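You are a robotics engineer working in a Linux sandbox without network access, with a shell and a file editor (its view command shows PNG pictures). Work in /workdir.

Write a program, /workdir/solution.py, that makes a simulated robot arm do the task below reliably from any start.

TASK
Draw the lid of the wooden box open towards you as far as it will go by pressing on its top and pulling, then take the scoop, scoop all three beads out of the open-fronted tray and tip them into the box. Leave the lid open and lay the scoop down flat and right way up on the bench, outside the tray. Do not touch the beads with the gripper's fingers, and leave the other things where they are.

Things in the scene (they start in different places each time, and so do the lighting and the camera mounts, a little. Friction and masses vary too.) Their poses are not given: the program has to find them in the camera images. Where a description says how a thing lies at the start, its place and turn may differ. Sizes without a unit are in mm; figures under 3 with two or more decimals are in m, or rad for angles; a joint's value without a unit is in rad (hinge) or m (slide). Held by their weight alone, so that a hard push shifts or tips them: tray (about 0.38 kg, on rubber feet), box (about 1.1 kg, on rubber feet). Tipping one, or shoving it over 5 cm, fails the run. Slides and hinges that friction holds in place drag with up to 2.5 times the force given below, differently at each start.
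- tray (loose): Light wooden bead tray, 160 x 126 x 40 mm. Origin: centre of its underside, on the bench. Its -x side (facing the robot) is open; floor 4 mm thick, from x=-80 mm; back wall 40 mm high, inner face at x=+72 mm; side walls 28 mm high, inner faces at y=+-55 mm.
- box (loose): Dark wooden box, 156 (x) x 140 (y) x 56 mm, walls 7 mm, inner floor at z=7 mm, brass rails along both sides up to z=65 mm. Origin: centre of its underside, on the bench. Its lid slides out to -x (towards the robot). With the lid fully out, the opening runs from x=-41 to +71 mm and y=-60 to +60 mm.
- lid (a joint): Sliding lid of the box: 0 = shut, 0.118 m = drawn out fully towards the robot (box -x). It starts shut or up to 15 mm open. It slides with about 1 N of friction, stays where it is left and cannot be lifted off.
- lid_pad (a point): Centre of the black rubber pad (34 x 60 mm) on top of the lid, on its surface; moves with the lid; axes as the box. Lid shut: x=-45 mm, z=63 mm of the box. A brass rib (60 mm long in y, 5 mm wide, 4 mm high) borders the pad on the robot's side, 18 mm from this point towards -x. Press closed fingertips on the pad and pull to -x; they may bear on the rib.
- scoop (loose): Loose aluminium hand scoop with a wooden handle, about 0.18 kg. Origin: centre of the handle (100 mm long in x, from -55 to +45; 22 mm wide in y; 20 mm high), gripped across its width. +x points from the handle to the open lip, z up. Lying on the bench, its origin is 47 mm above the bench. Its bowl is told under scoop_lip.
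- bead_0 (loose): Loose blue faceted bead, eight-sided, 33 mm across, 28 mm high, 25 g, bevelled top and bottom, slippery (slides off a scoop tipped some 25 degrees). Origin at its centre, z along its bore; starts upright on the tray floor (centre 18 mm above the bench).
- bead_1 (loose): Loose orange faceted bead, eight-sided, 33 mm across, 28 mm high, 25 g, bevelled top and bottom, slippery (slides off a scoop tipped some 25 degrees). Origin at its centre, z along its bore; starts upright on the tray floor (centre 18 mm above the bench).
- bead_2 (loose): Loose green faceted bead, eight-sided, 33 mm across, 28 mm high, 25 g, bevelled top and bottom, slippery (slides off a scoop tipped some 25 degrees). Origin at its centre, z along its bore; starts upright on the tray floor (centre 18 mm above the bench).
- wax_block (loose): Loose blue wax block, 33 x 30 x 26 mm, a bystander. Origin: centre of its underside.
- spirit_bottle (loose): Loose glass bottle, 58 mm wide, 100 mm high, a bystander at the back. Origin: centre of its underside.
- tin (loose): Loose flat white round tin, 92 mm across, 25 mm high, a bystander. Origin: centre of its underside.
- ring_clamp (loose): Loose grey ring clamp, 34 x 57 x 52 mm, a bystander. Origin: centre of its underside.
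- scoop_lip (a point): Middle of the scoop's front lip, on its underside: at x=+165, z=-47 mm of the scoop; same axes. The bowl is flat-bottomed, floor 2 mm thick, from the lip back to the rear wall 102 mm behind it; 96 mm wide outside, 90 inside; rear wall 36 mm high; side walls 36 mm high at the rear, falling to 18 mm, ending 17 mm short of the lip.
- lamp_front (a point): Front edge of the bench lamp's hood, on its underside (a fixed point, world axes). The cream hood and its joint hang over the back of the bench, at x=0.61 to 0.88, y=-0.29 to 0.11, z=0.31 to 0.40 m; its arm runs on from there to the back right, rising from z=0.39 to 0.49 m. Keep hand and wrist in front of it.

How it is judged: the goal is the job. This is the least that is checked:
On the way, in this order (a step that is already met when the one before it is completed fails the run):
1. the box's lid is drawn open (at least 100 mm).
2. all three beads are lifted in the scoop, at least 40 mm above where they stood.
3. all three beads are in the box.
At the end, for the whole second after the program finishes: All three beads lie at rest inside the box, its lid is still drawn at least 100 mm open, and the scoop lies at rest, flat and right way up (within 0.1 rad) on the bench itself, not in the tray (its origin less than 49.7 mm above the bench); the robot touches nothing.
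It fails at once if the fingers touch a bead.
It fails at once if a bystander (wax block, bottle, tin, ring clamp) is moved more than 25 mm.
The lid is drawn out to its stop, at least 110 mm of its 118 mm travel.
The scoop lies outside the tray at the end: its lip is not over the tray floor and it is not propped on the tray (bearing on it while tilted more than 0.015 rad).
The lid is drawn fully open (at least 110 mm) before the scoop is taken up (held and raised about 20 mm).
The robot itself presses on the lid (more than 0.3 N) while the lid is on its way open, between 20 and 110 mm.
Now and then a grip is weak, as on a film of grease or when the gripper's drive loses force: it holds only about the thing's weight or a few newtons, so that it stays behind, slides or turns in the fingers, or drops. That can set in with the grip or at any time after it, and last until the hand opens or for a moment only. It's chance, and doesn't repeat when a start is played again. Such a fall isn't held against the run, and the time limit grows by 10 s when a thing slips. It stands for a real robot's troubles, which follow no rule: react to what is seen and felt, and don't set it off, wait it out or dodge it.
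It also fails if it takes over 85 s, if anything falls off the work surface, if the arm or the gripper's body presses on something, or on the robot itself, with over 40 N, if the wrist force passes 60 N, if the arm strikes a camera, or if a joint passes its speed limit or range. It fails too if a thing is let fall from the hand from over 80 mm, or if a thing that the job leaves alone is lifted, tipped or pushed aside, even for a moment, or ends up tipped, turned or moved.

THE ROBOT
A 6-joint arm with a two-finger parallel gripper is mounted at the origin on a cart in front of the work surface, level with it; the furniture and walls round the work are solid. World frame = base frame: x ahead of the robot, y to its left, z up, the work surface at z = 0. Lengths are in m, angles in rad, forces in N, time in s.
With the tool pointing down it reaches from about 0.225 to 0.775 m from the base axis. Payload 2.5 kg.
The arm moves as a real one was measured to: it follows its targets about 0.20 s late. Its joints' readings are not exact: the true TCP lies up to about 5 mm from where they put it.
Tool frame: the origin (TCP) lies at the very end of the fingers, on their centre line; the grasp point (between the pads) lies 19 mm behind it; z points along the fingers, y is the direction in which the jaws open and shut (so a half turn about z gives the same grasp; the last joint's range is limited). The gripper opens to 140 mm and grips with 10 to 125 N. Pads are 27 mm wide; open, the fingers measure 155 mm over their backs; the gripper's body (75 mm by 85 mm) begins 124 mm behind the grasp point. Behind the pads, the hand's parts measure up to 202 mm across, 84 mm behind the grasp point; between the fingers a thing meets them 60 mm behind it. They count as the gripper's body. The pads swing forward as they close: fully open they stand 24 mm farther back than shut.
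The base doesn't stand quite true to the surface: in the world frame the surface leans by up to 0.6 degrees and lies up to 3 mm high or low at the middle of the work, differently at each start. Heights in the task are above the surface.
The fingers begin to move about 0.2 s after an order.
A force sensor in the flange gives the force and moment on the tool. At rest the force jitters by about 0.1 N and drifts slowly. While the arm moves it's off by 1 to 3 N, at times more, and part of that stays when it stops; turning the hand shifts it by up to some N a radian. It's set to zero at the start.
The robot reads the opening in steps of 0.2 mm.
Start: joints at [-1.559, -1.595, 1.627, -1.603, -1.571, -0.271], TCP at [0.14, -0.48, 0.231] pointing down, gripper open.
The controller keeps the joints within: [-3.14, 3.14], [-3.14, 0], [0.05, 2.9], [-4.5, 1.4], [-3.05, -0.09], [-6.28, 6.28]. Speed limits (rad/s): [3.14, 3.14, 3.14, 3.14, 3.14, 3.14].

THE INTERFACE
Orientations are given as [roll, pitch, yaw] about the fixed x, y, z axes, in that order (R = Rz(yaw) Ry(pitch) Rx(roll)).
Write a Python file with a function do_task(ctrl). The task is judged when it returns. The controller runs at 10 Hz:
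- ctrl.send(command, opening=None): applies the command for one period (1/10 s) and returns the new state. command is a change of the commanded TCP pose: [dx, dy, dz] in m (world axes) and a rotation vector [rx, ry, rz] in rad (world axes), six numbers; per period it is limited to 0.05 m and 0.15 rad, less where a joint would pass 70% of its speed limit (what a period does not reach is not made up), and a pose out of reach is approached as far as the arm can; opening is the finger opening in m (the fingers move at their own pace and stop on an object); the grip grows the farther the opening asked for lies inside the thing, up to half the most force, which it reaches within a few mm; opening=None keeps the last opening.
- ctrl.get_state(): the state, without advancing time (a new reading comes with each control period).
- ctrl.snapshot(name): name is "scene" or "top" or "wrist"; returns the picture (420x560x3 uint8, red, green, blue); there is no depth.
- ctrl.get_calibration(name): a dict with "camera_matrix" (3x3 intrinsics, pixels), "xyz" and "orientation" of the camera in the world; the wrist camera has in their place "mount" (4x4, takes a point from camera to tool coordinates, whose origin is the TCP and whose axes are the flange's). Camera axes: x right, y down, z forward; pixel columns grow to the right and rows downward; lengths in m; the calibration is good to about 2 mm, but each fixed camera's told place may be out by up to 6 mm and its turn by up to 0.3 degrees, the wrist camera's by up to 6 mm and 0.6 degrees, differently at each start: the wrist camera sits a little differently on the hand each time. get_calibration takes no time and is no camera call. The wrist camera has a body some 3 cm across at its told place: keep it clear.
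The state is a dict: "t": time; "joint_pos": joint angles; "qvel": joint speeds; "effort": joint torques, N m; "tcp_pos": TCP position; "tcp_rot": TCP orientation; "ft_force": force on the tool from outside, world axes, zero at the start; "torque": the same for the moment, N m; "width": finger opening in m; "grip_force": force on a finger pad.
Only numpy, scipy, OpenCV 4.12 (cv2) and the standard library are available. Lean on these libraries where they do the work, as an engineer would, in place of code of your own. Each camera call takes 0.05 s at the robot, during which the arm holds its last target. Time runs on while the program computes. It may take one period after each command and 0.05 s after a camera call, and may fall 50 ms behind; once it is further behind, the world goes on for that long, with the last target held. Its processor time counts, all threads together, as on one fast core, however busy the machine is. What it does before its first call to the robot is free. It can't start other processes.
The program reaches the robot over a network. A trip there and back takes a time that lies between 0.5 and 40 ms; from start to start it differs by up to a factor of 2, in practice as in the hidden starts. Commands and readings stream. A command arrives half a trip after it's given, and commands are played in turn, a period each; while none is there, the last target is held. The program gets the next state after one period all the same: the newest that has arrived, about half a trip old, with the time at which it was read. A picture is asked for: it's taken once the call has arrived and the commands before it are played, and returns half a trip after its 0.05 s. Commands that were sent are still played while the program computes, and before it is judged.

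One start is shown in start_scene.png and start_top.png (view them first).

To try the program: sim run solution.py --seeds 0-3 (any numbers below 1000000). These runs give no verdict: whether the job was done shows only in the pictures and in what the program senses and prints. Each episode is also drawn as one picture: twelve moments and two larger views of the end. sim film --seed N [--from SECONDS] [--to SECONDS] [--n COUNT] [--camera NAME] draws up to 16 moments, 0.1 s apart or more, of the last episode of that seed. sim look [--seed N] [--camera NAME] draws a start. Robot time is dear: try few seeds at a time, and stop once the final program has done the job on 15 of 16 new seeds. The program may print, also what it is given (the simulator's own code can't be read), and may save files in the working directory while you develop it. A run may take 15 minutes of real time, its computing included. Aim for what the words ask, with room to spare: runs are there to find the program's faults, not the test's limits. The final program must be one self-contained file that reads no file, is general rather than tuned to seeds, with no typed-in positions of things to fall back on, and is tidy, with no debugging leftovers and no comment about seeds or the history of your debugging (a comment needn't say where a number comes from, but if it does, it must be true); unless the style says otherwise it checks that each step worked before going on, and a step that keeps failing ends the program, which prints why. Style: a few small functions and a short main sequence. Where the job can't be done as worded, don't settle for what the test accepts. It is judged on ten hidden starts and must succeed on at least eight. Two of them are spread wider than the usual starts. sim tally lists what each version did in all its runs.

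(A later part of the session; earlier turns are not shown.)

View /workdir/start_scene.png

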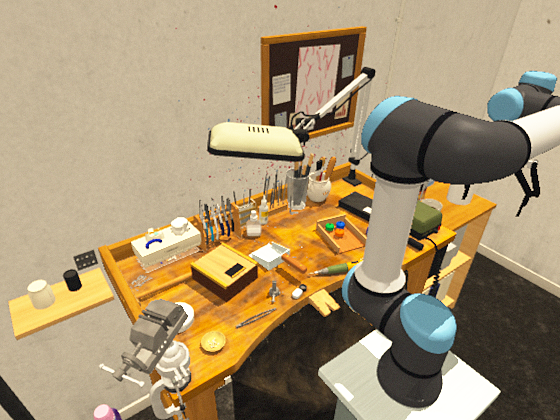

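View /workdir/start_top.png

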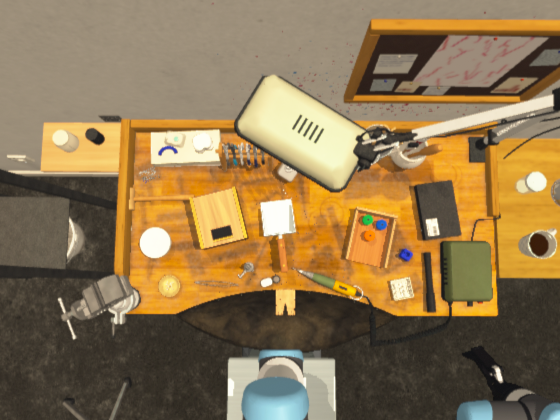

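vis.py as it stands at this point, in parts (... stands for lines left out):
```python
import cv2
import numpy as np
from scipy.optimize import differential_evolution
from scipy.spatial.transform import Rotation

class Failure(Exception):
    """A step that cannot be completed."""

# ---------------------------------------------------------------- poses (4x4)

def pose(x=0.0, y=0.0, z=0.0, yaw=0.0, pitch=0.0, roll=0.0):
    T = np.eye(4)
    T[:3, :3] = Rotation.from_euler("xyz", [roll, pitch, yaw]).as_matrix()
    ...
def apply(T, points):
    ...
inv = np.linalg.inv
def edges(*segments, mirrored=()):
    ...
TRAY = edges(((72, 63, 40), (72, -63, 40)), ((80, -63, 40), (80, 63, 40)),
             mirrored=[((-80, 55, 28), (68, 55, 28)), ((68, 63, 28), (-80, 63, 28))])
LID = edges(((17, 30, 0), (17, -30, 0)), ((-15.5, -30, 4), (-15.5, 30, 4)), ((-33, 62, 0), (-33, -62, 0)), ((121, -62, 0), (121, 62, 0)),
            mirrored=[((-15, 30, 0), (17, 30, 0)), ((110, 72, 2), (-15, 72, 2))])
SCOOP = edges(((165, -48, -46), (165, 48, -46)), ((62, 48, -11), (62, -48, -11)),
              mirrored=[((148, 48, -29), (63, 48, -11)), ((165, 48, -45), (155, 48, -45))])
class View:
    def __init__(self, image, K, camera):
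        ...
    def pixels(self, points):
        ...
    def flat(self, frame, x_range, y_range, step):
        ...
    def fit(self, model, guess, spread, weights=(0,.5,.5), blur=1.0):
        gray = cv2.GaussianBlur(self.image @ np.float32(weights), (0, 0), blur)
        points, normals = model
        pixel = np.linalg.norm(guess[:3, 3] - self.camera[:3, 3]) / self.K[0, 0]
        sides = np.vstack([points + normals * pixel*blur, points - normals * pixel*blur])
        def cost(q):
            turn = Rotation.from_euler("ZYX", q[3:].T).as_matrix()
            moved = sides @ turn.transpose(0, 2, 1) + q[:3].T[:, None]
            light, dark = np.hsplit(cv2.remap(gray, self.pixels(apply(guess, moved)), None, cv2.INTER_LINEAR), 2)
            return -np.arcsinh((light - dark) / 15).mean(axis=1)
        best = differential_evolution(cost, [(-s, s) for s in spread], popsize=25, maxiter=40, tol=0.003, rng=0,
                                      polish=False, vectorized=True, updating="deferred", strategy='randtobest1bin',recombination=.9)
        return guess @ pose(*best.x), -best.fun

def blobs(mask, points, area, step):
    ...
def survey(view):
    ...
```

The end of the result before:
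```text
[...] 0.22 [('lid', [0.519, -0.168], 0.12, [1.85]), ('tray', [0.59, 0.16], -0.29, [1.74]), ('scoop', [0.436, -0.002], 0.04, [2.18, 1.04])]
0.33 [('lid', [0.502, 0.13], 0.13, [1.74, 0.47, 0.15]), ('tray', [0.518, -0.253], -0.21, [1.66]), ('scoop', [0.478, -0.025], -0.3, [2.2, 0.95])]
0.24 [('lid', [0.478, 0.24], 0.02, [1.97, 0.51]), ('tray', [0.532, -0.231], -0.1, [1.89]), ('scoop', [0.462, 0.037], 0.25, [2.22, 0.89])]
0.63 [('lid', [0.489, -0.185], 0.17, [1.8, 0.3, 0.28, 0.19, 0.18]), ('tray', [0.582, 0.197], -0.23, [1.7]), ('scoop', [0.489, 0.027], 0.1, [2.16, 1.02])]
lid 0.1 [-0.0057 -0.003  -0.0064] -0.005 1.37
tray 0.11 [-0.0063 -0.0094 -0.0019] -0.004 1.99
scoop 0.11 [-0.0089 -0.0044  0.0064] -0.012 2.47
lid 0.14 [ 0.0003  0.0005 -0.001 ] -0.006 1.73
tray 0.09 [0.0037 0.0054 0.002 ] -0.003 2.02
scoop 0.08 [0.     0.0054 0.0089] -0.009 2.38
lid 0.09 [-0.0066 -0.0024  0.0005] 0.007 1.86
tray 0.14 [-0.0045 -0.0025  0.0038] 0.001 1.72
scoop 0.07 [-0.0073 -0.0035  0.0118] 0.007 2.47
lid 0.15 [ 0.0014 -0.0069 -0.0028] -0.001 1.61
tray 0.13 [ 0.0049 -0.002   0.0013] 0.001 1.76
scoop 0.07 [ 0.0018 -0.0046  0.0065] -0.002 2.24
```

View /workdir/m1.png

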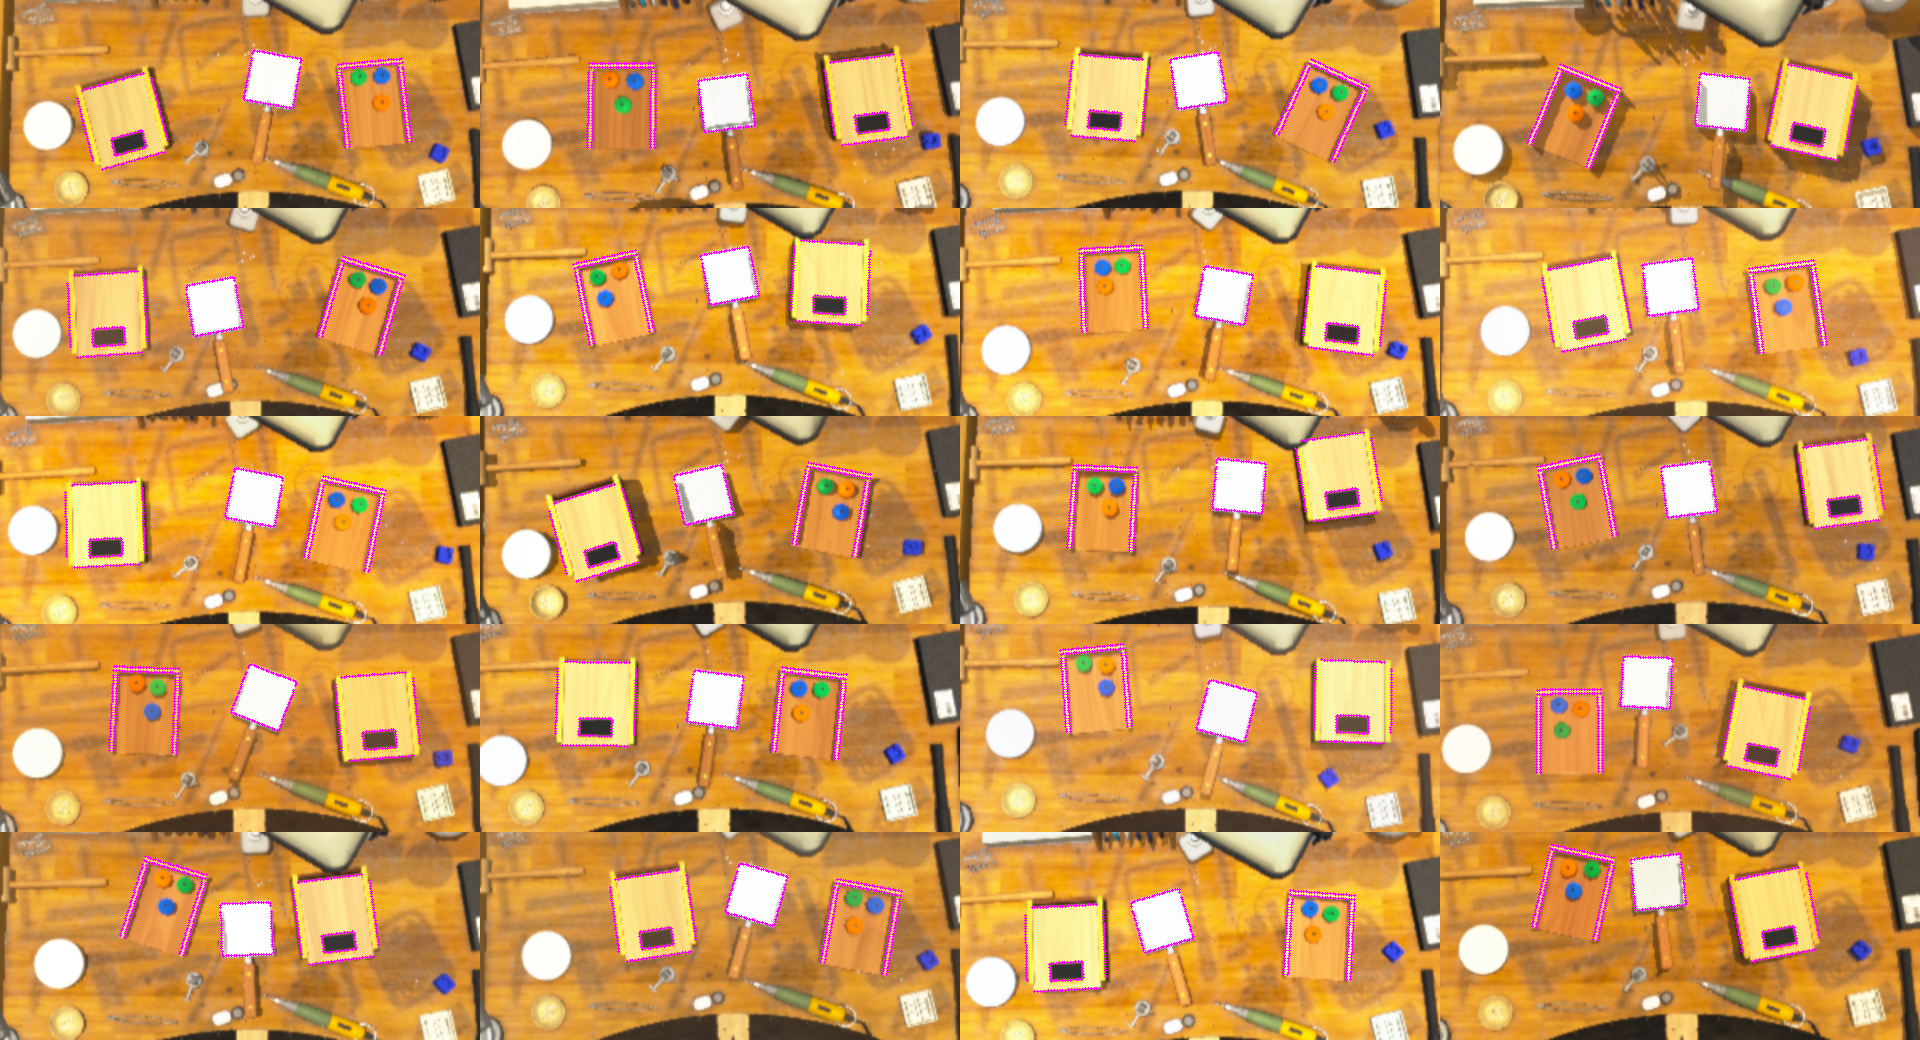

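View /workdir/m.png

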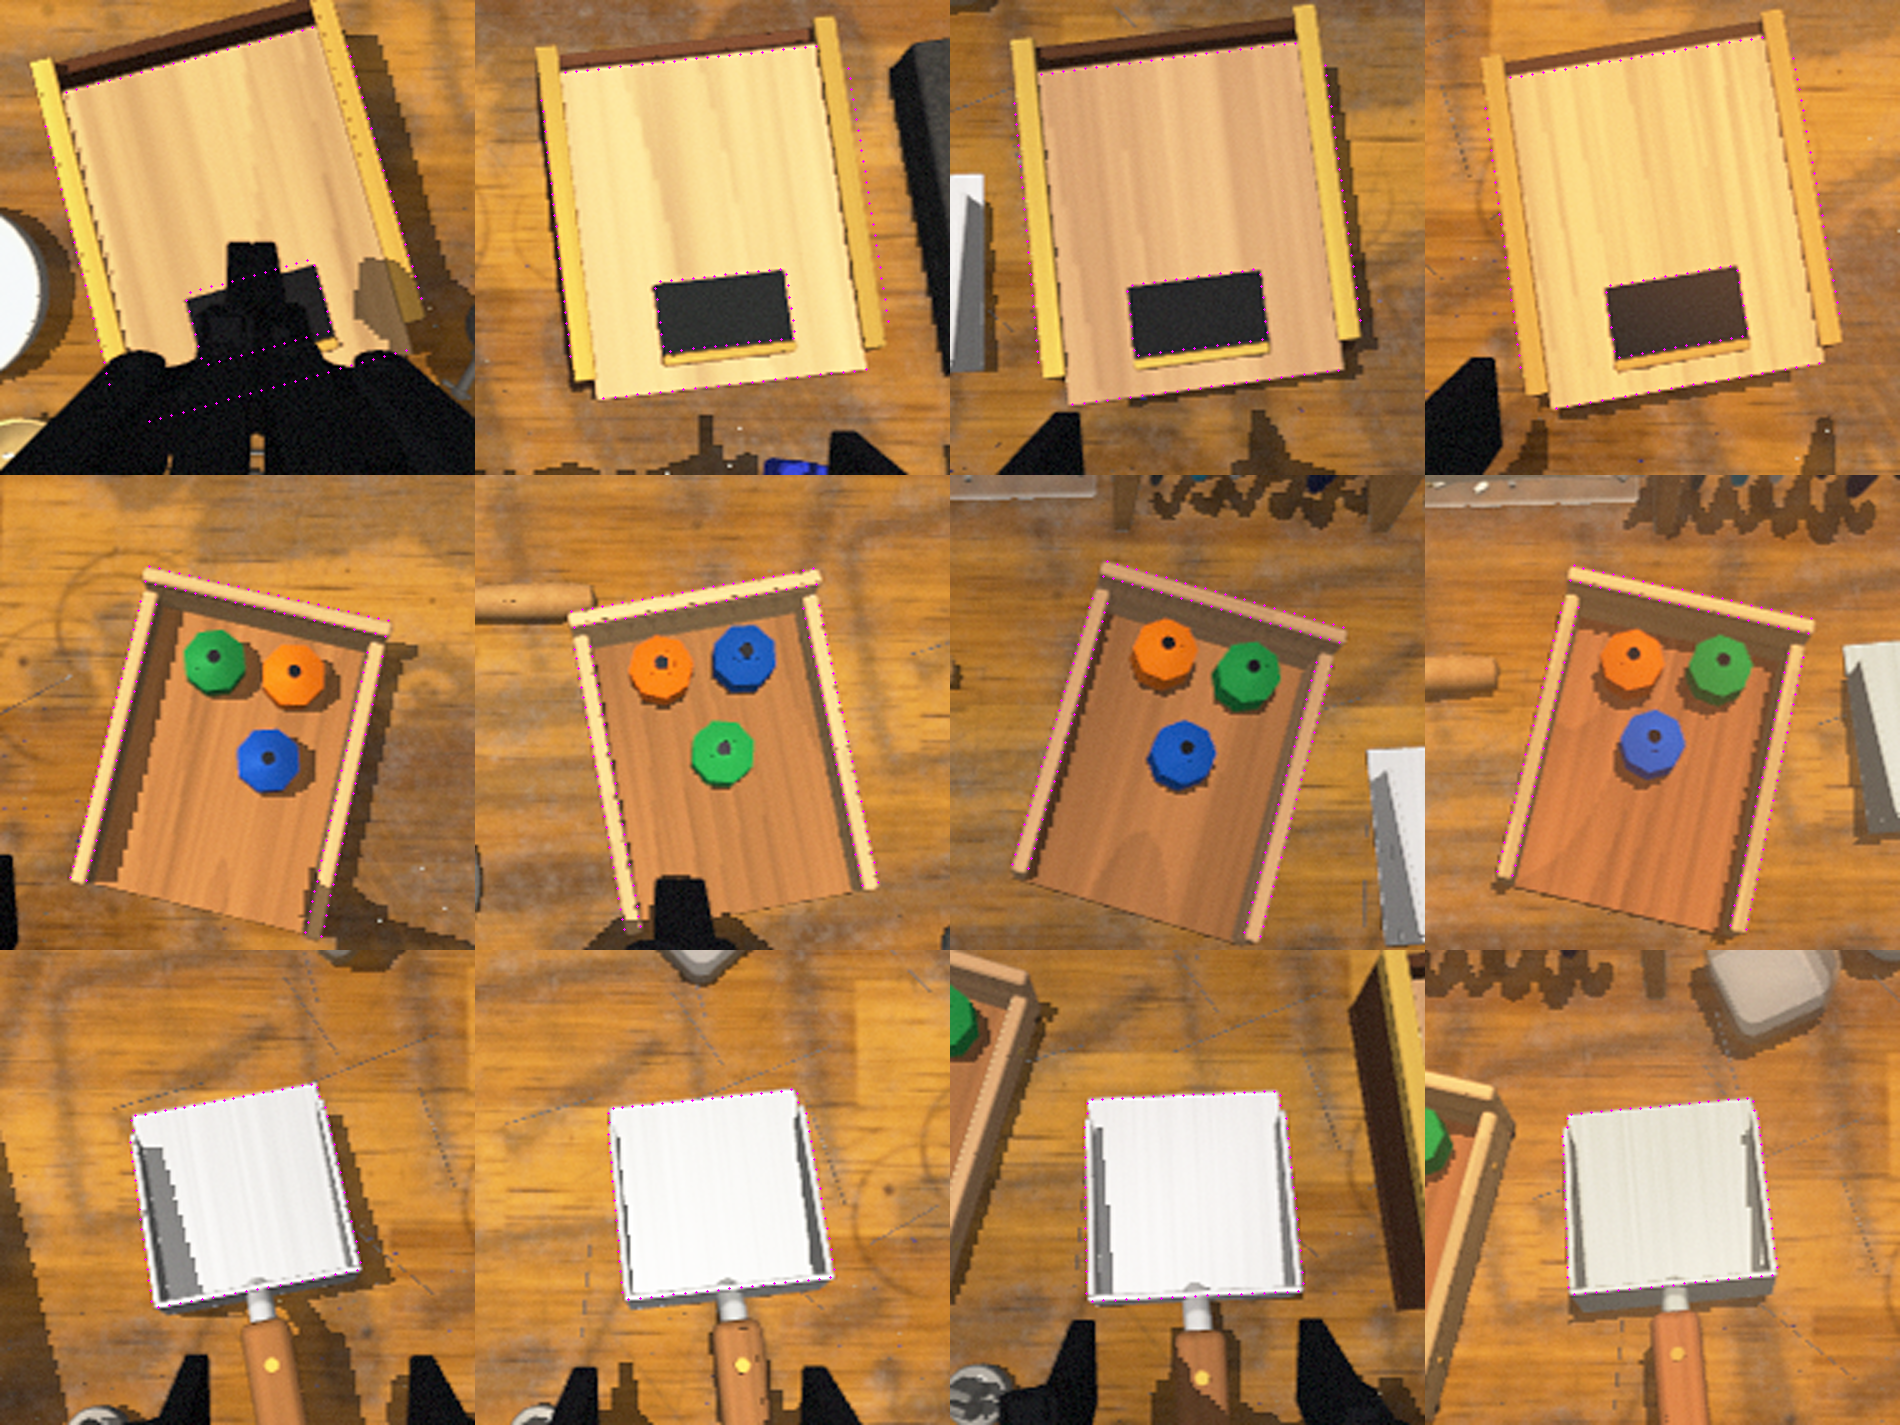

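```bash
cd /workdir; cat > solution.py <<'E'
"""Open the sliding lid, scoop three beads from the tray into the box, lay the scoop down."""
from collections import namedtuple

import cv2
import numpy as np
from numpy.linalg import inv, norm
from scipy.optimize import differential_evolution
from scipy.spatial.transform import Rotation


class Failure(Exception):
    """A step that cannot be completed."""


# ---------------------------------------------------------------- poses (4x4, m, rad)

def pose(x=0.0, y=0.0, z=0.0, yaw=0.0, pitch=0.0, roll=0.0):
    T = np.eye(4)
    T[:3, :3] = Rotation.from_euler("xyz", [roll, pitch, yaw]).as_matrix()
    T[:3, 3] = x, y, z
    return T


def apply(T, points):
    return np.asarray(points) @ T[:3, :3].T + T[:3, 3]


def difference(a, b):
    """Shift and rotation vector, in world axes, that take pose a to pose b."""
    return np.r_[b[:3, 3] - a[:3, 3], Rotation.from_matrix(b[:3, :3] @ a[:3, :3].T).as_rotvec()]


def displaced(T, change):
    out = T.copy()
    out[:3, 3] += change[:3]
    out[:3, :3] = Rotation.from_rotvec(change[3:]).as_matrix() @ T[:3, :3]
    return out


def hand(lean):
    """Fingers down and camera ahead, the wrist leaning back towards the robot."""
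    return pose(pitch=-lean, roll=np.pi)


# ---------------------------------------------------------------- vision

Model = namedtuple("Model", "name points normals colour")


def outline(name, colour, across, along):
    """Edges in mm with the brighter side on their left; those `along` are mirrored in y."""
    flip = np.array([1, -1, 1])
    points, normals = [], []
    for a, b in [*across, *along, *((b * flip, a * flip) for a, b in along)]:
        run = np.subtract(b, a)
        count = int(norm(run) / 5)
        left = np.cross([0, 0, 1], run)
        points.append(a + np.outer((np.arange(count) + 0.5) / count, run))
        normals.append(np.tile(left / norm(left), (count, 1)))
    return Model(name, np.vstack(points) / 1000, np.vstack(normals), np.float32(colour))


TRAY = outline("tray", (0, 0.5, 0.5),
               [((72, 63, 40), (72, -63, 40)), ((80, -63, 40), (80, 63, 40))],
               [((-60, 55, 28), (68, 55, 28)), ((68, 63, 28), (-60, 63, 28))])
BOX = outline("box", (0.5, 0.5, 0),
              [((78, 60, 56), (78, -60, 56))],
              [((-35, 60, 65), (75, 60, 65))])
LID = outline("lid", (0, 0.3, 0.7),  # about the pad's centre
              [((17, 30, 0), (17, -30, 0)), ((-15.5, -30, 4), (-15.5, 30, 4)),
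               ((-33, 60, 0), (-33, -60, 0)), ((121, -60, 0), (121, 60, 0))],
              [((-15, 30, 0), (17, 30, 0)), ((120, 60, 0), (-30, 60, 0))])
SCOOP = outline("scoop", (0, 0, 1),
                [((165, -48, -46), (165, 48, -46)), ((60, 48, -11), (60, -48, -11))],
                [((148, 48, -29), (63, 48, -11)), ((165, 48, -45), (155, 48, -45))])
BEAD_COLOURS = {"blue": ((98, 90, 40), (128, 255, 255)),  # HSV bounds
                "green": ((42, 60, 35), (88, 255, 255)),
                "orange": ((5, 175, 90), (19, 255, 255))}
GOOD_FIT = 1.2


class View:
    """A picture and the camera that took it."""

    def __init__(self, image, matrix, camera):
        self.image, self.matrix, self.camera = image, matrix, camera

    def pixels(self, points):
        p = apply(inv(self.camera), points) @ self.matrix.T
        return (p[..., :2] / p[..., 2:]).astype(np.float32)

    def plan(self, frame, x_range, y_range):
        """HSV picture of a rectangle in the frame's xy plane at 2 mm a pixel, and its points."""
        x, y = np.meshgrid(np.arange(*x_range, 0.002), np.arange(*y_range, 0.002), indexing="ij")
        points = apply(frame, np.dstack([x, y, 0 * x]))
        flat = cv2.remap(self.image, self.pixels(points), None, cv2.INTER_LINEAR)
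        return cv2.cvtColor(flat, cv2.COLOR_RGB2HSV), points

    def fit(self, model, guess, spread, blur=1.0, pivot=np.eye(4)):
        """Best pose within +-spread (x, y, z, yaw, pitch, roll about the pivot), and its score."""
        gray = cv2.GaussianBlur(self.image @ model.colour, (0, 0), blur)
        side = model.normals * blur * norm(guess[:3, 3] - self.camera[:3, 3]) / self.matrix[0, 0]
        probes = apply(inv(pivot), np.vstack([model.points + side, model.points - side]))

        def cost(q):
            turn = Rotation.from_euler("ZYX", q[3:].T).as_matrix()
            moved = apply(guess @ pivot, probes @ turn.transpose(0, 2, 1) + q[:3].T[:, None])
            bright, dark = np.hsplit(cv2.remap(gray, self.pixels(moved), None, cv2.INTER_LINEAR), 2)
            return -np.arcsinh((bright - dark) / 15).mean(axis=1)

        best = differential_evolution(
            cost, [(-s, s) for s in spread], strategy="randtobest1bin", popsize=25, maxiter=40,
            tol=0.003, recombination=0.9, rng=0, polish=False, vectorized=True, updating="deferred")
        return guess @ pivot @ pose(*best.x) @ inv(pivot), -best.fun

    def refine(self, model, guess, reach=0.025):
        """Pose of a level thing near its guessed pose."""
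        rough, _ = self.fit(model, guess, (reach, 0.025, 0.012, 0.12, 0, 0), blur=2.0)
        found, score = self.fit(model, rough, (0.003, 0.003, 0.008, 0.03, 0, 0))
        print("  fit", model.name, round(score, 2), difference(guess, found).round(4))
        if score < GOOD_FIT:
            raise Failure(f"the {model.name} is not where it was expected")
        return found

    def beads(self, frame, x_range, y_range):
        """Colours of the beads seen in a rectangle of the frame's xy plane."""
        hsv, points = self.plan(frame, x_range, y_range)
        return {name for name, bounds in BEAD_COLOURS.items()
                if blobs(cv2.inRange(hsv, *bounds), points, (250, 3000))}


def blobs(mask, points, area):
    """Centres of the patches of a plan's mask whose area (mm^2) lies in the given range."""
    mask = cv2.morphologyEx(mask.astype(np.uint8), cv2.MORPH_OPEN, np.ones((5, 5), np.uint8))
    _, _, stats, centres = cv2.connectedComponentsWithStats(mask)
    return [points[int(row), int(col)] for (col, row), count in zip(centres[1:], stats[1:, 4])
            if area[0] < 4 * count < area[1]]


def find(view, model, origin_height, cue, area, cue_at, slack):
    """Search the bench for a thing, trying its outline at every patch that shows its cue."""
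    hsv, points = view.plan(pose(z=origin_height + cue_at[2]), (0.34, 0.73), (-0.42, 0.42))
    pivot = pose(*cue_at)
    fits = [view.fit(model, pose(*p) @ inv(pivot), (slack, slack, 0, 0.75, 0, 0), 0.8, pivot)
            for p in blobs(cue(hsv), points, area)]
    found, score = max(fits, key=lambda f: f[1], default=(None, 0))
    print("  find", model.name, sorted(round(float(f[1]), 2) for f in fits), difference(np.eye(4), found).round(3))
    if score < GOOD_FIT:
        raise Failure(f"cannot find the {model.name}")
    return found


def survey(view):
    """Poses of the lid's pad, the tray and the scoop, from the black pad, green bead, pale bowl."""
    def dark(hsv):
        return hsv[..., 2] < 0.68 * cv2.morphologyEx(hsv[..., 2], cv2.MORPH_CLOSE, np.ones((31, 31)))

    def green(hsv):
        return cv2.inRange(hsv, *BEAD_COLOURS["green"])

    def pale(hsv):
        return cv2.inRange(hsv, (0, 0, 140), (180, 65, 255))

    return (find(view, LID, 0.063, dark, (1100, 3000), (0, 0, 0), 0.008),
            find(view, TRAY, 0.0, green, (400, 1500), (0.03, 0, 0.025), 0.045),
            find(view, SCOOP, 0.047, pale, (5000, 14000), (0.114, 0, -0.037), 0.015))


# ---------------------------------------------------------------- motion

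class Robot:
    """Moves a tip (a frame that is fixed to the hand) along straight lines."""

    def __init__(self, ctrl):
        self.ctrl, self.state = ctrl, ctrl.get_state()
        self.target = self.tool()
        self.tip = np.eye(4)

    def tool(self):
        return pose(*self.state["tcp_pos"], *self.state["tcp_rot"][::-1])

    def aim(self):
        return self.target @ self.tip

    def force(self):
        return self.state["ft_force"]

    def step(self, aim=None, opening=None):
        target = self.target if aim is None else aim @ inv(self.tip)
        self.state = self.ctrl.send(difference(self.target, target), opening)
        self.target = target

    def wait(self, seconds, opening=None):
        for _ in range(round(10 * seconds)):
            self.step(opening=opening)

    def move(self, goal, speed=0.25, turn_rate=0.7, opening=None):
        start = self.aim()
        change = difference(start, goal)
        seconds = 0.3 + max(norm(change[:3]) / speed, norm(change[3:]) / turn_rate)
        for u in np.linspace(0, 1, int(10 * seconds) + 2)[1:]:
            self.step(displaced(start, change * u * u * (3 - 2 * u)), opening)

    def touch_down(self, depth, threshold=1.5, speed=0.01):
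        """Lower the tip until it bears on something, then hold it at the height of contact."""
        self.wait(0.4)
        free = self.force()[2]
        for _ in range(round(10 * depth / speed)):
            height = (self.tool() @ self.tip)[2, 3]
            self.step(pose(z=-speed / 10) @ self.aim())
            if self.force()[2] - free > threshold:
                self.step(pose(z=height - self.aim()[2, 3]) @ self.aim())
                return free
        raise Failure("felt no surface under the hand")

    def look(self, camera="wrist"):
        image, known = self.ctrl.snapshot(camera), self.ctrl.get_calibration(camera)
        if camera == "wrist":
            return View(image, known["camera_matrix"], self.tool() @ known["mount"])
        return View(image, known["camera_matrix"], pose(*known["xyz"], *known["orientation"][::-1]))


# ---------------------------------------------------------------- the job

LID_TRAVEL = 0.118
PAD_IN_BOX = pose(-0.045, 0, 0.063)
LIP = pose(0.165, 0, -0.047)
GRASP = pose(0.02)
CAMERA_LIMIT = 0.585


def open_lid(robot, pad):
    robot.tip = pose(-0.0135) @ inv(hand(0.35))
    robot.move(pad @ pose(-0.07, 0, 0.09), speed=0.35, turn_rate=0.9, opening=0.0)
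    robot.wait(0.5)
    pad = robot.look().refine(LID, pad)
    robot.move(pad @ pose(0.0, 0, 0.014))
    print("touch", robot.state["t"])
    free = robot.touch_down(0.03)
    robot.wait(0.5)
    print("touched", robot.state["t"], robot.force()[2] - free, difference(pad, robot.aim()).round(4))
    rest = robot.force()
    for i in range(45):
        press = robot.force()[2] - free
        pull = (robot.force() - rest) @ pad[:3, 0]
        if pull > 8 and i > 25:
            break
        robot.step(robot.aim() @ pose(-0.0035, 0, np.clip((press - 3) * 0.00003, -0.0002, 0.0002)))
    print("pulled", robot.state["t"], difference(pad, robot.aim()).round(4))
    robot.step(robot.aim() @ pose(0.01, 0, 0.003))
    robot.move(robot.aim() @ pose(0, 0, 0.03))
    robot.move(pad @ pose(-0.15, 0, 0.1))
    robot.wait(0.5)
    view = robot.look()
    box = view.refine(BOX, pad @ inv(PAD_IN_BOX) @ pose(0.007))
    pad = view.refine(LID, box @ PAD_IN_BOX @ pose(-LID_TRAVEL))
    print("lid", difference(box @ PAD_IN_BOX, pad), (inv(box @ PAD_IN_BOX) @ pad)[0, 3])
    return box


def take_scoop(robot, scoop, lean):
    robot.tip = pose(z=-0.019) @ inv(hand(lean))
    robot.move(scoop @ GRASP @ pose(z=0.09), opening=0.048)
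    robot.wait(0.5)
    scoop = robot.look().refine(SCOOP, scoop)
    robot.move(scoop @ GRASP, speed=0.15)
    robot.wait(0.2)
    robot.wait(1.0, opening=0.0)
    print("grip", robot.state["t"], robot.state["width"], robot.state["grip_force"])
    scoop = robot.look().refine(SCOOP, scoop)
    robot.tip = inv(robot.tool()) @ scoop @ LIP
    robot.move(robot.aim() @ pose(z=0.085))
    return scoop


def check(robot, label):
    view = robot.look()
    guess = robot.tool() @ robot.tip @ inv(LIP)
    found, score = view.fit(SCOOP, guess, (0.004, 0.002, 0.002, 0.02, 0.3, 0), pivot=GRASP)
    print(label, round(robot.state["t"], 1), round(score, 2), difference(np.eye(4), inv(guess @ GRASP) @ found @ GRASP).round(4),
          view.beads(found @ pose(z=-0.03), (0.065, 0.165), (-0.045, 0.045)))
    return view


def scoop_beads(robot, tray):
    robot.move(tray @ pose(-0.05, 0, 0.09, pitch=0.1))
    robot.wait(0.5)
    tray = check(robot, "hover").refine(TRAY, tray)
    robot.move(tray @ pose(-0.05, 0, 0.016, pitch=0.1), speed=0.15)
    free = robot.touch_down(0.03)
    robot.wait(0.4)
    floor = (inv(tray) @ robot.aim())[2, 3]
    print("floor", robot.state["t"], floor, robot.force()[2] - free)
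    robot.move(tray @ pose(0.07, 0, floor, pitch=0.1), speed=0.05)
    robot.wait(0.3)
    check(robot, "pushed")
    robot.move(tray @ pose(0.069, 0, floor + 0.002, pitch=0.0))
    robot.move(tray @ pose(0.068, 0, floor + 0.025, pitch=-0.2), turn_rate=0.4)
    robot.move(tray @ pose(0.06, 0, 0.105, pitch=-0.2), speed=0.15)
    robot.wait(0.3)
    check(robot, "lifted")


def pour(robot, box):
    robot.move(box @ pose(-0.02, 0, 0.105, pitch=-0.2), speed=0.25)
    robot.move(box @ pose(-0.02, 0, 0.07, pitch=0.3))
    robot.move(box @ pose(-0.02, 0, 0.066, pitch=0.6), turn_rate=0.3)
    robot.wait(0.8)
    view = check(robot, "poured")
    robot.move(box @ pose(-0.045, 0, 0.1, pitch=0.1))
    robot.wait(0.3)
    print("in box", robot.look().beads(box @ pose(z=0.025), (-0.05, 0.071), (-0.06, 0.06)))


def lay_down(robot, scoop):
    robot.move(scoop @ LIP @ pose(z=0.09))
    robot.move(scoop @ LIP @ pose(z=0.008), speed=0.15)
    robot.touch_down(0.025)
    print("down", difference(scoop @ LIP, robot.aim()).round(4))
    robot.wait(0.8, opening=0.048)
    robot.move(robot.aim() @ pose(z=0.1))
    robot.wait(0.3)
    robot.look().refine(SCOOP, scoop)


def do_task(ctrl):
    robot = Robot(ctrl)
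    try:
        pad, tray, scoop = survey(robot.look("top"))
        box = open_lid(robot, pad)
        lean = np.clip(0.35 + (box[0, 3] - 0.56) / 0.22, 0.35, 0.58) if box[1, 3] < 0 else 0.35
        scoop = take_scoop(robot, scoop, lean)
        scoop_beads(robot, tray)
        pour(robot, box)
        lay_down(robot, scoop)
    except Failure as failure:
        print("Stopped:", failure)
E
cat > dbg.py <<'E'


_task = do_task
def do_task(ctrl):
    import pickle
    class W:
        log=[]; pics=[]
        def get_state(s): return ctrl.get_state()
        def get_calibration(s,n): return ctrl.get_calibration(n)
        def send(s,c,opening=None):
            r=ctrl.send(c,opening); s.log.append((np.array(c),opening,r)); return r
        def snapshot(s,n):
            im=ctrl.snapshot(n); s.pics.append((n,im,ctrl.get_calibration(n),s.log[-1][2] if s.log else ctrl.get_state())); return im
    w=W(); k=abs(int(ctrl.get_calibration('top')['xyz'][0]*1e6)); print("key",k)
    np.set_printoptions(suppress=True,linewidth=200)
    try: _task(w)
    finally: pickle.dump((w.log,w.pics),open("/workdir/data/run_%d.pkl"%k,"wb"))
E
cat > dev.sh <<'E'
cat solution.py dbg.py > dev.py; sim run dev.py --seeds $1
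E
cat > tr.py <<'E'
import pickle,sys,numpy as np
np.set_printoptions(suppress=True,linewidth=200)
log,pics=pickle.load(open('data/run_%s.pkl'%sys.argv[1],'rb'))
a,b=map(float,sys.argv[2:4]); st=int(sys.argv[4]) if len(sys.argv)>4 else 1
for c,o,s in log[::st]:
    if a<=s['t']<=b: print("%.2f"%s['t'],(c[:3]*1e3).round(1),(s['tcp_pos']*1e3).round(1),s['ft_force'].round(1),s['torque'].round(2),"%.1f %.0f"%(s['width']*1e3,s['grip_force']))
E
cat > pv.py <<'E'
import pickle,sys,numpy as np,cv2
log,pics=pickle.load(open('data/run_%s.pkl'%sys.argv[1],'rb'))
a=float(sys.argv[2]) if len(sys.argv)>2 else 0
ims=[cv2.putText(p[1][...,::-1].copy(),"%.1f"%p[3]['t'],(5,25),0,.8,(255,255,255),2) for p in pics if p[3]['t']>=a][:16]
while len(ims)%4: ims.append(ims[0]*0)
cv2.imwrite('m.png',cv2.resize(np.vstack([np.hstack(ims[i:i+4]) for i in range(0,len(ims),4)]),None,fx=.85,fy=.85,interpolation=cv2.INTER_AREA))
E
time sh dev.sh 0
```

```text
seed 0: ran (20.44 s, 0.54 s of it while the program computed)
  peaks (forces smoothed over 0.04 s; joint_speed as a share of its limit): {'wrist_N': 15.2, 'joint_speed': 0.43}
  printed:
    key 408858
      find lid [0.22, 0.27, 1.63] [ 0.519 -0.168  0.063  0.     0.     0.129]
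      find tray [1.74] [ 0.59   0.159  0.     0.     0.    -0.289]
      find scoop [1.16, 2.46] [ 0.437 -0.003  0.047  0.     0.     0.047]
      fit lid 1.63 [-0.0059 -0.0047  0.002   0.      0.      0.0019]
    touch 3.575
    touched 6.175 -0.18725441194908 [ 0.      0.      0.0013  0.     -0.     -0.    ]
    pulled 10.675 [-0.1562 -0.0206  0.0003  0.     -0.     -0.    ]
      fit box 2.43 [-0.0278 -0.0032 -0.0031  0.      0.      0.0029]
      fit lid 1.56 [-0.0035 -0.0002  0.0057  0.      0.     -0.0028]
    lid [-0.12041321 -0.01597593  0.00572151  0.          0.         -0.00279426] -0.1214681712861207
      fit scoop 2.49 [-0.0063 -0.0039  0.0081  0.      0.      0.0021]
    grip 16.5167 0.019494 63.05039405822754
      fit scoop 2.43 [ 0.001  -0.0006 -0.0012  0.      0.      0.0056]
    hover 18.9 2.3 [-0.      0.0002 -0.0008 -0.     -0.0001 -0.0031] set()
      fit tray 1.05 [-0.0188  0.0043  0.0055  0.      0.      0.0129]
    Stopped: the tray is not where it was expected
seed 0 drawn, picture: /workdir/pics/film_26_0.png
1 run

real	0m37.890s
user	0m0.020s
sys	0m0.019s
```

```bash
cd /workdir; python3 pv.py 408858; python3 tr.py 408858 4.8 11.5; python3 tr.py 408858 15 19
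```

View /workdir/m.png

```text
4.88 [ 0.  0. -1.] [ 525.7 -171.3   76.9] [-7.8 -4.7 -2.2] [-0.25  0.92  0.03] 0.0 0
4.97 [ 0.  0. -1.] [ 525.7 -171.3   75.9] [-7.9 -4.6 -2.5] [-0.25  0.93  0.04] 0.0 0
5.08 [ 0.  0. -1.] [ 525.7 -171.3   74.9] [-7.7 -4.8 -2.3] [-0.24  0.92  0.03] 0.0 0
5.17 [ 0.  0. -1.] [ 525.7 -171.3   73.9] [-8.2 -5.1 -2. ] [-0.25  0.92  0.04] 0.0 0
5.28 [ 0.  0. -1.] [ 525.7 -171.3   72.9] [-7.9 -4.9 -1.8] [-0.25  0.92  0.03] 0.0 0
5.38 [ 0.  0. -1.] [ 525.7 -171.3   71.9] [-7.8 -4.2 -1.9] [-0.24  0.92  0.03] 0.0 0
5.47 [ 0.  0. -1.] [ 525.7 -171.3   70.9] [-7.9 -4.5 -1.5] [-0.24  0.89  0.03] 0.0 0
5.58 [ 0.  0. -1.] [ 526.  -171.4   70.3] [-9.8 -2.8  6.6] [0.45 0.7  0.24] -0.0 4
5.67 [0.  0.  3.3] [ 526.5 -171.4   70. ] [-9.7 -1.1 13.3] [1.12 0.07 0.43] -0.0 8
5.78 [0. 0. 0.] [ 526.5 -171.3   70.2] [-7.1 -2.1  6.9] [ 0.75 -0.18  0.3 ] -0.0 4
5.88 [0. 0. 0.] [ 526.2 -171.3   70.6] [-5.8 -3.8 -0. ] [0.06 0.13 0.09] -0.0 1
5.97 [0. 0. 0.] [ 525.9 -171.3   70.8] [-6.7 -4.5 -1.4] [-0.19  0.59  0.03] 0.0 0
6.08 [0. 0. 0.] [ 525.8 -171.3   70.9] [-7.2 -4.4 -1.9] [-0.24  0.75  0.02] 0.0 0
6.17 [0. 0. 0.] [ 525.8 -171.3   70.9] [-7.2 -4.3 -2.2] [-0.25  0.81  0.02] 0.0 0
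6.28 [-3.5 -0.5 -0.1] [ 525.7 -171.4   71. ] [-7.1 -4.3 -2.2] [-0.25  0.81  0.03] 0.0 0
6.38 [-3.5 -0.5 -0.1] [ 524.8 -171.5   70.9] [-6.4 -4.2 -2.4] [-0.22  0.76  0.02] 0.0 0
6.47 [-3.5 -0.5 -0.1] [ 522.5 -171.7   70.9] [-7.2 -3.9 -1.5] [-0.21  0.74  0.03] 0.0 0
6.58 [-3.5 -0.5 -0.1] [ 519.4 -172.1   70.8] [-7.2 -4.3 -1.9] [-0.2   0.69  0.03] -0.0 0
6.67 [-3.5 -0.5 -0.1] [ 516.2 -172.6   70.8] [-4.8 -3.7 -1.8] [-0.15  0.19  0.03] 0.0 1
6.78 [-3.5 -0.5 -0.1] [ 512.9 -173.    70.8] [-5.7 -4.2 -2.3] [-0.15  0.27  0.03] 0.0 1
6.88 [-3.5 -0.5 -0.1] [ 509.5 -173.5   70.7] [-5.4 -3.7 -1.2] [-0.08  0.23  0.05] -0.0 1
6.97 [-3.5 -0.5 -0.1] [ 506.1 -173.9   70.7] [-5.6 -3.6 -0.6] [-0.04  0.18  0.06] -0.0 1
7.08 [-3.5 -0.5 -0. ] [ 502.7 -174.4   70.6] [-5.5 -3.5 -0.2] [0.03 0.13 0.08] -0.0 1
7.17 [-3.5 -0.5 -0. ] [ 499.2 -174.9   70.6] [-5.7 -2.9  0.3] [0.09 0.09 0.1 ] -0.0 2
7.28 [-3.5 -0.5 -0. ] [ 495.8 -175.3   70.6] [-5.  -3.3 -0.3] [0.12 0.04 0.1 ] -0.0 2
7.38 [-3.5 -0.5 -0. ] [ 492.3 -175.7   70.6] [-4.9 -3.3  0.4] [0.15 0.04 0.12] -0.0 2
7.47 [-3.5 -0.5 -0. ] [ 488.9 -176.2   70.5] [-5.1 -3.1  0.4] [0.19 0.01 0.12] -0.0 2
7.58 [-3.5 -0.5 -0. ] [ 485.4 -176.6   70.5] [-4.9 -2.5  0.5] [ 0.24 -0.01  0.14] -0.0 2
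7.67 [-3.5 -0.5 -0. ] [ 481.9 -177.1   70.5] [-5.7 -2.6  0.9] [ 0.28 -0.02  0.15] -0.0 2
7.78 [-3.5 -0.5 -0. ] [ 478.5 -177.5   70.5] [-5.2 -2.2  1.1] [ 0.31 -0.04  0.16] -0.0 2
7.88 [-3.5 -0.5  0. ] [ 475.  -178.    70.5] [-5.  -2.2  1.7] [ 0.32 -0.05  0.16] -0.0 2
7.97 [-3.5 -0.5  0. ] [ 471.5 -178.5   70.5] [-5.9 -3.   1.3] [ 0.34 -0.05  0.17] -0.0 2
8.07 [-3.5 -0.5  0. ] [ 468.1 -178.9   70.5] [-5.1 -1.9  1.3] [ 0.36 -0.05  0.18] -0.0 2
8.18 [-3.5 -0.5  0. ] [ 464.6 -179.4   70.5] [-5.8 -2.2  1.5] [ 0.36 -0.03  0.18] -0.0 2
8.28 [-3.5 -0.5  0. ] [ 461.1 -179.8   70.5] [-5.5 -2.7  1.7] [ 0.35 -0.05  0.17] -0.0 2
8.38 [-3.5 -0.5  0. ] [ 457.7 -180.3   70.5] [-5.8 -3.4  1.6] [ 0.34 -0.06  0.17] -0.0 2
8.47 [-3.5 -0.5  0. ] [ 454.2 -180.7   70.6] [-5.7 -3.   2. ] [ 0.35 -0.06  0.17] -0.0 2
8.57 [-3.5 -0.5  0. ] [ 450.7 -181.2   70.6] [-5.4 -2.8  1.1] [ 0.36 -0.04  0.18] -0.0 2
8.68 [-3.5 -0.5  0. ] [ 447.2 -181.7   70.6] [-5.5 -3.   1. ] [ 0.36 -0.03  0.17] -0.0 2
8.78 [-3.5 -0.5  0. ] [ 443.8 -182.1   70.6] [-4.3 -2.7  1.2] [ 0.37 -0.04  0.18] -0.0 2
8.88 [-3.5 -0.5  0. ] [ 440.3 -182.6   70.5] [-5.7 -2.5  0.7] [ 0.39 -0.02  0.19] -0.0 2
8.97 [-3.5 -0.5 -0. ] [ 436.8 -183.    70.6] [-5.6 -3.6  1.9] [ 0.38 -0.03  0.18] -0.0 2
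9.07 [-3.5 -0.5  0. ] [ 433.3 -183.5   70.6] [-6.  -3.2  1.6] [ 0.4  -0.01  0.18] -0.0 2
9.18 [-3.5 -0.5  0. ] [ 429.9 -183.9   70.6] [-5.5 -2.4  1.6] [ 0.43 -0.03  0.2 ] -0.0 2
9.28 [-3.5 -0.5  0. ] [ 426.4 -184.4   70.6] [-5.6 -2.3  2.2] [ 0.44 -0.02  0.2 ] -0.0 2
9.38 [-3.5 -0.5  0. ] [ 422.9 -184.8   70.6] [-5.2 -2.2  1.3] [ 0.45 -0.02  0.2 ] -0.0 2
9.47 [-3.5 -0.5  0. ] [ 419.4 -185.3   70.6] [-5.2 -2.9  1.2] [ 0.43 -0.    0.2 ] -0.0 2
9.57 [-3.5 -0.5  0. ] [ 416.  -185.7   70.6] [-5.5 -2.5  0.9] [0.45 0.03 0.21] -0.0 2
9.68 [-3.5 -0.5 -0. ] [ 412.5 -186.2   70.6] [-5.5 -3.4  1.7] [0.44 0.03 0.21] -0.0 2
9.78 [-3.5 -0.5  0. ] [ 409.2 -186.7   70.7] [-2.2 -4.  -1.3] [-0.03 -0.84  0.02] 0.0 3
9.88 [-3.5 -0.5 -0.1] [ 405.7 -187.2   70.8] [-2.2 -3.6 -0.9] [-0.02 -0.88  0.01] 0.0 3
9.97 [-3.5 -0.5 -0.1] [ 402.3 -187.6   70.7] [-2.9 -3.9 -0.9] [-0.03 -0.9   0.01] 0.0 3
10.07 [-3.5 -0.5 -0.1] [ 398.8 -188.1   70.7] [-2.  -3.  -0.9] [ 0.01 -0.96  0.01] 0.0 3
10.18 [-3.5 -0.5 -0.1] [ 395.4 -188.6   70.7] [-1.5 -3.2 -0.6] [ 0.   -1.06  0.01] 0.0 3
10.28 [-3.5 -0.5 -0. ] [ 392.  -189.    70.7] [-1.9 -4.4 -0.2] [ 0.   -1.12  0.01] 0.0 3
10.38 [-3.5 -0.5 -0. ] [ 388.5 -189.5   70.6] [-1.5 -3.8  0.1] [ 0.03 -1.19  0.02] 0.0 3
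10.47 [-3.5 -0.5 -0. ] [ 385.1 -190.    70.6] [-0.9 -3.2  0.2] [ 0.05 -1.22  0.02] 0.0 3
10.57 [-3.5 -0.5 -0. ] [ 381.6 -190.4   70.6] [-1.6 -3.8  0.6] [ 0.04 -1.21  0.02] 0.0 3
10.68 [-3.5 -0.5 -0. ] [ 378.1 -190.9   70.5] [-1.1 -4.   0.9] [ 0.03 -1.22  0.01] 0.0 3
10.78 [9.9 1.3 3. ] [ 374.7 -191.3   70.5] [-3.1 -4.   0.7] [ 0.   -1.    0.02] 0.0 3
10.88 [0.  0.  3.1] [ 374.5 -191.3   71.1] [-8.2 -4.5 -2.3] [-0.27  1.    0.03] 0.0 0
10.97 [0.  0.  7.4] [ 376.9 -190.9   72.9] [-7.2 -4.7 -2.9] [-0.25  0.92  0.03] 0.0 0
11.07 [0.  0.  8.9] [ 378.4 -190.7   76.7] [-7.9 -4.3 -3.9] [-0.26  0.94  0.04] 0.0 0
11.18 [0.  0.  7.4] [ 379.  -190.6   82.9] [-8.7 -4.2 -3.4] [-0.26  0.94  0.03] 0.0 0
11.28 [0.  0.  3.1] [ 379.4 -190.6   90.2] [-8.7 -4.4 -2.4] [-0.26  0.94  0.04] 0.0 0
11.38 [-0.2 -0.   4.9] [ 379.5 -190.7   96.6] [-7.8 -4.9 -2.6] [-0.25  0.92  0.04] 0.0 0
11.47 [-0.5 -0.1 12.3] [ 379.4 -190.6  101.7] [-7.4 -4.5 -4.5] [-0.26  0.94  0.03] 0.0 0
15.02 [ -1.   -0.6 -12.9] [461.1  -3.4  87.3] [-7.9 -4.7 -2.8] [-0.17  0.89  0.02] 48.1 0
15.12 [ -0.8  -0.5 -10.9] [460.1  -3.9  74.6] [-7.6 -3.4 -1.6] [-0.16  0.92  0.03] 48.1 0
15.22 [-0.6 -0.4 -7.5] [459.1  -4.5  62.3] [-7.1 -3.9 -2.5] [-0.18  0.93  0.02] 48.1 0
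15.32 [-0.2 -0.1 -2.8] [458.2  -5.   51.7] [-7.9 -4.1 -2.8] [-0.17  0.94  0.02] 48.1 0
15.42 [0. 0. 0.] [457.4  -5.3  44.1] [-8.  -4.3 -1.9] [-0.17  0.96  0.02] 48.1 0
15.52 [0. 0. 0.] [457.   -5.4  40. ] [-8.1 -4.3 -2.2] [-0.17  0.94  0.02] 48.1 0
15.62 [0. 0. 0.] [456.9  -5.5  38.3] [-6.5 -4.2 -1.8] [-0.17  0.9   0.02] 48.1 0
15.72 [0. 0. 0.] [456.8  -5.5  37.6] [-6.6 -3.7 -2. ] [-0.15  0.9   0.02] 48.1 0
15.82 [0. 0. 0.] [456.8  -5.6  37.4] [-6.8 -3.8 -2.1] [-0.16  0.9   0.02] 34.0 0
15.92 [0. 0. 0.] [457.   -5.6  37.5] [-8.2 -3.4  0.9] [0.04 0.84 0.08] 19.5 63
16.02 [0. 0. 0.] [457.   -5.6  37.5] [-8.3 -3.3  1.1] [0.05 0.84 0.08] 19.5 63
16.12 [0. 0. 0.] [457.1  -5.6  37.5] [-8.3 -3.3  1.1] [0.05 0.84 0.08] 19.5 63
16.22 [0. 0. 0.] [457.   -5.6  37.5] [-8.4 -3.3  1.4] [0.06 0.84 0.08] 19.5 63
16.32 [0. 0. 0.] [457.1  -5.6  37.5] [-8.6 -3.2  1.3] [0.05 0.86 0.09] 19.5 63
16.42 [0. 0. 0.] [457.1  -5.6  37.5] [-8.4 -3.6  1.3] [0.05 0.85 0.08] 19.5 63
16.52 [0. 0. 0.] [457.   -5.6  37.5] [-8.5 -3.2  1.5] [0.06 0.85 0.08] 19.5 63
16.70 [ 0.  -0.   4.7] [457.   -5.6  37.5] [-7.  -3.3 -0.5] [0.02 0.58 0.07] 19.5 63
16.80 [ 0.  -0.  12.1] [456.6  -5.5  38.4] [-6.9 -3.5 -5. ] [-0.18  1.27  0.03] 19.5 63
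16.90 [ 0.  -0.  16.6] [456.5  -5.5  43.4] [-6.1 -4.  -5. ] [-0.2   1.24  0.01] 19.5 63
17.00 [ 0.  -0.  18.1] [456.7  -5.5  53.6] [-7.4 -4.3 -4.9] [-0.2   1.24  0.02] 19.5 63
17.10 [ 0.  -0.  16.6] [457.   -5.7  67.8] [-6.5 -3.8 -4.1] [-0.19  1.23  0.02] 19.5 63
17.20 [ 0.  -0.  12.1] [457.3  -5.8  84. ] [-7.  -4.6 -4.8] [-0.19  1.2   0.02] 19.5 63
17.30 [ 0.  -0.   4.7] [457.4  -5.8  99.4] [-8.5 -3.4 -3.9] [-0.17  1.16  0.02] 19.5 63
17.40 [-1.2  5.1  0.3] [457.3  -5.7 111. ] [-7.9 -4.3 -4. ] [-0.23  1.16  0.01] 19.5 63
17.50 [-3.3 14.   0.8] [456.7  -4.2 117.6] [-7.4 -5.1 -4.3] [-0.33  1.16 -0.03] 19.5 63
17.60 [-4.9 20.9  1.2] [455.2   1.7 120.7] [-7.5 -4.7 -5.6] [-0.36  1.18 -0.04] 19.5 63
17.70 [-5.8 25.9  1.4] [452.3  14.1 122.3] [-8.5 -4.9 -4. ] [-0.31  1.14 -0.03] 19.5 63
17.80 [-6.2 28.8  1.6] [448.2  32.9 123.6] [-6.6 -5.1 -2.9] [-0.26  1.14 -0.02] 19.5 63
17.90 [-6.1 29.7  1.7] [443.2  56.5 125. ] [-6.8 -2.8 -4.5] [-0.17  1.12 -0.01] 19.5 63
18.00 [-5.6 28.7  1.6] [437.7  83.3 126.6] [-8.3 -2.4 -4.5] [-0.08  1.09  0.01] 19.5 63
18.10 [-4.7 25.7  1.4] [432.  111.5 128.2] [-8.4 -3.7 -3.8] [0.   1.06 0.02] 19.5 63
18.20 [-3.7 20.7  1.1] [426.6 139.1 129.9] [-7.8 -4.6 -5.1] [0.08 1.03 0.03] 19.5 63
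18.30 [-2.4 13.8  0.8] [421.7 164.3 131.4] [-5.4 -2.4 -2.9] [0.17 0.97 0.04] 19.5 63
18.40 [-0.8  5.   0.3] [417.7 185.1 132.6] [-6.3 -1.1 -3.1] [0.26 0.95 0.05] 19.5 63
18.50 [0. 0. 0.] [414.9 199.6 133.4] [-7.1 -1.7 -3.6] [0.3  0.94 0.06] 19.5 63
18.60 [0. 0. 0.] [413.2 207.4 133.9] [-7.1 -1.3 -3.6] [0.23 0.92 0.03] 19.5 63
18.70 [0. 0. 0.] [412.5 210.8 134. ] [-6.2 -2.2 -3.8] [0.18 0.92 0.03] 19.5 63
18.80 [0. 0. 0.] [412.2 212.  134.1] [-6.5 -1.8 -3.8] [0.16 0.91 0.01] 19.5 63
18.90 [0. 0. 0.] [412.1 212.5 134.1] [-6.1 -2.5 -3.9] [0.13 0.9  0.01] 19.5 63
```

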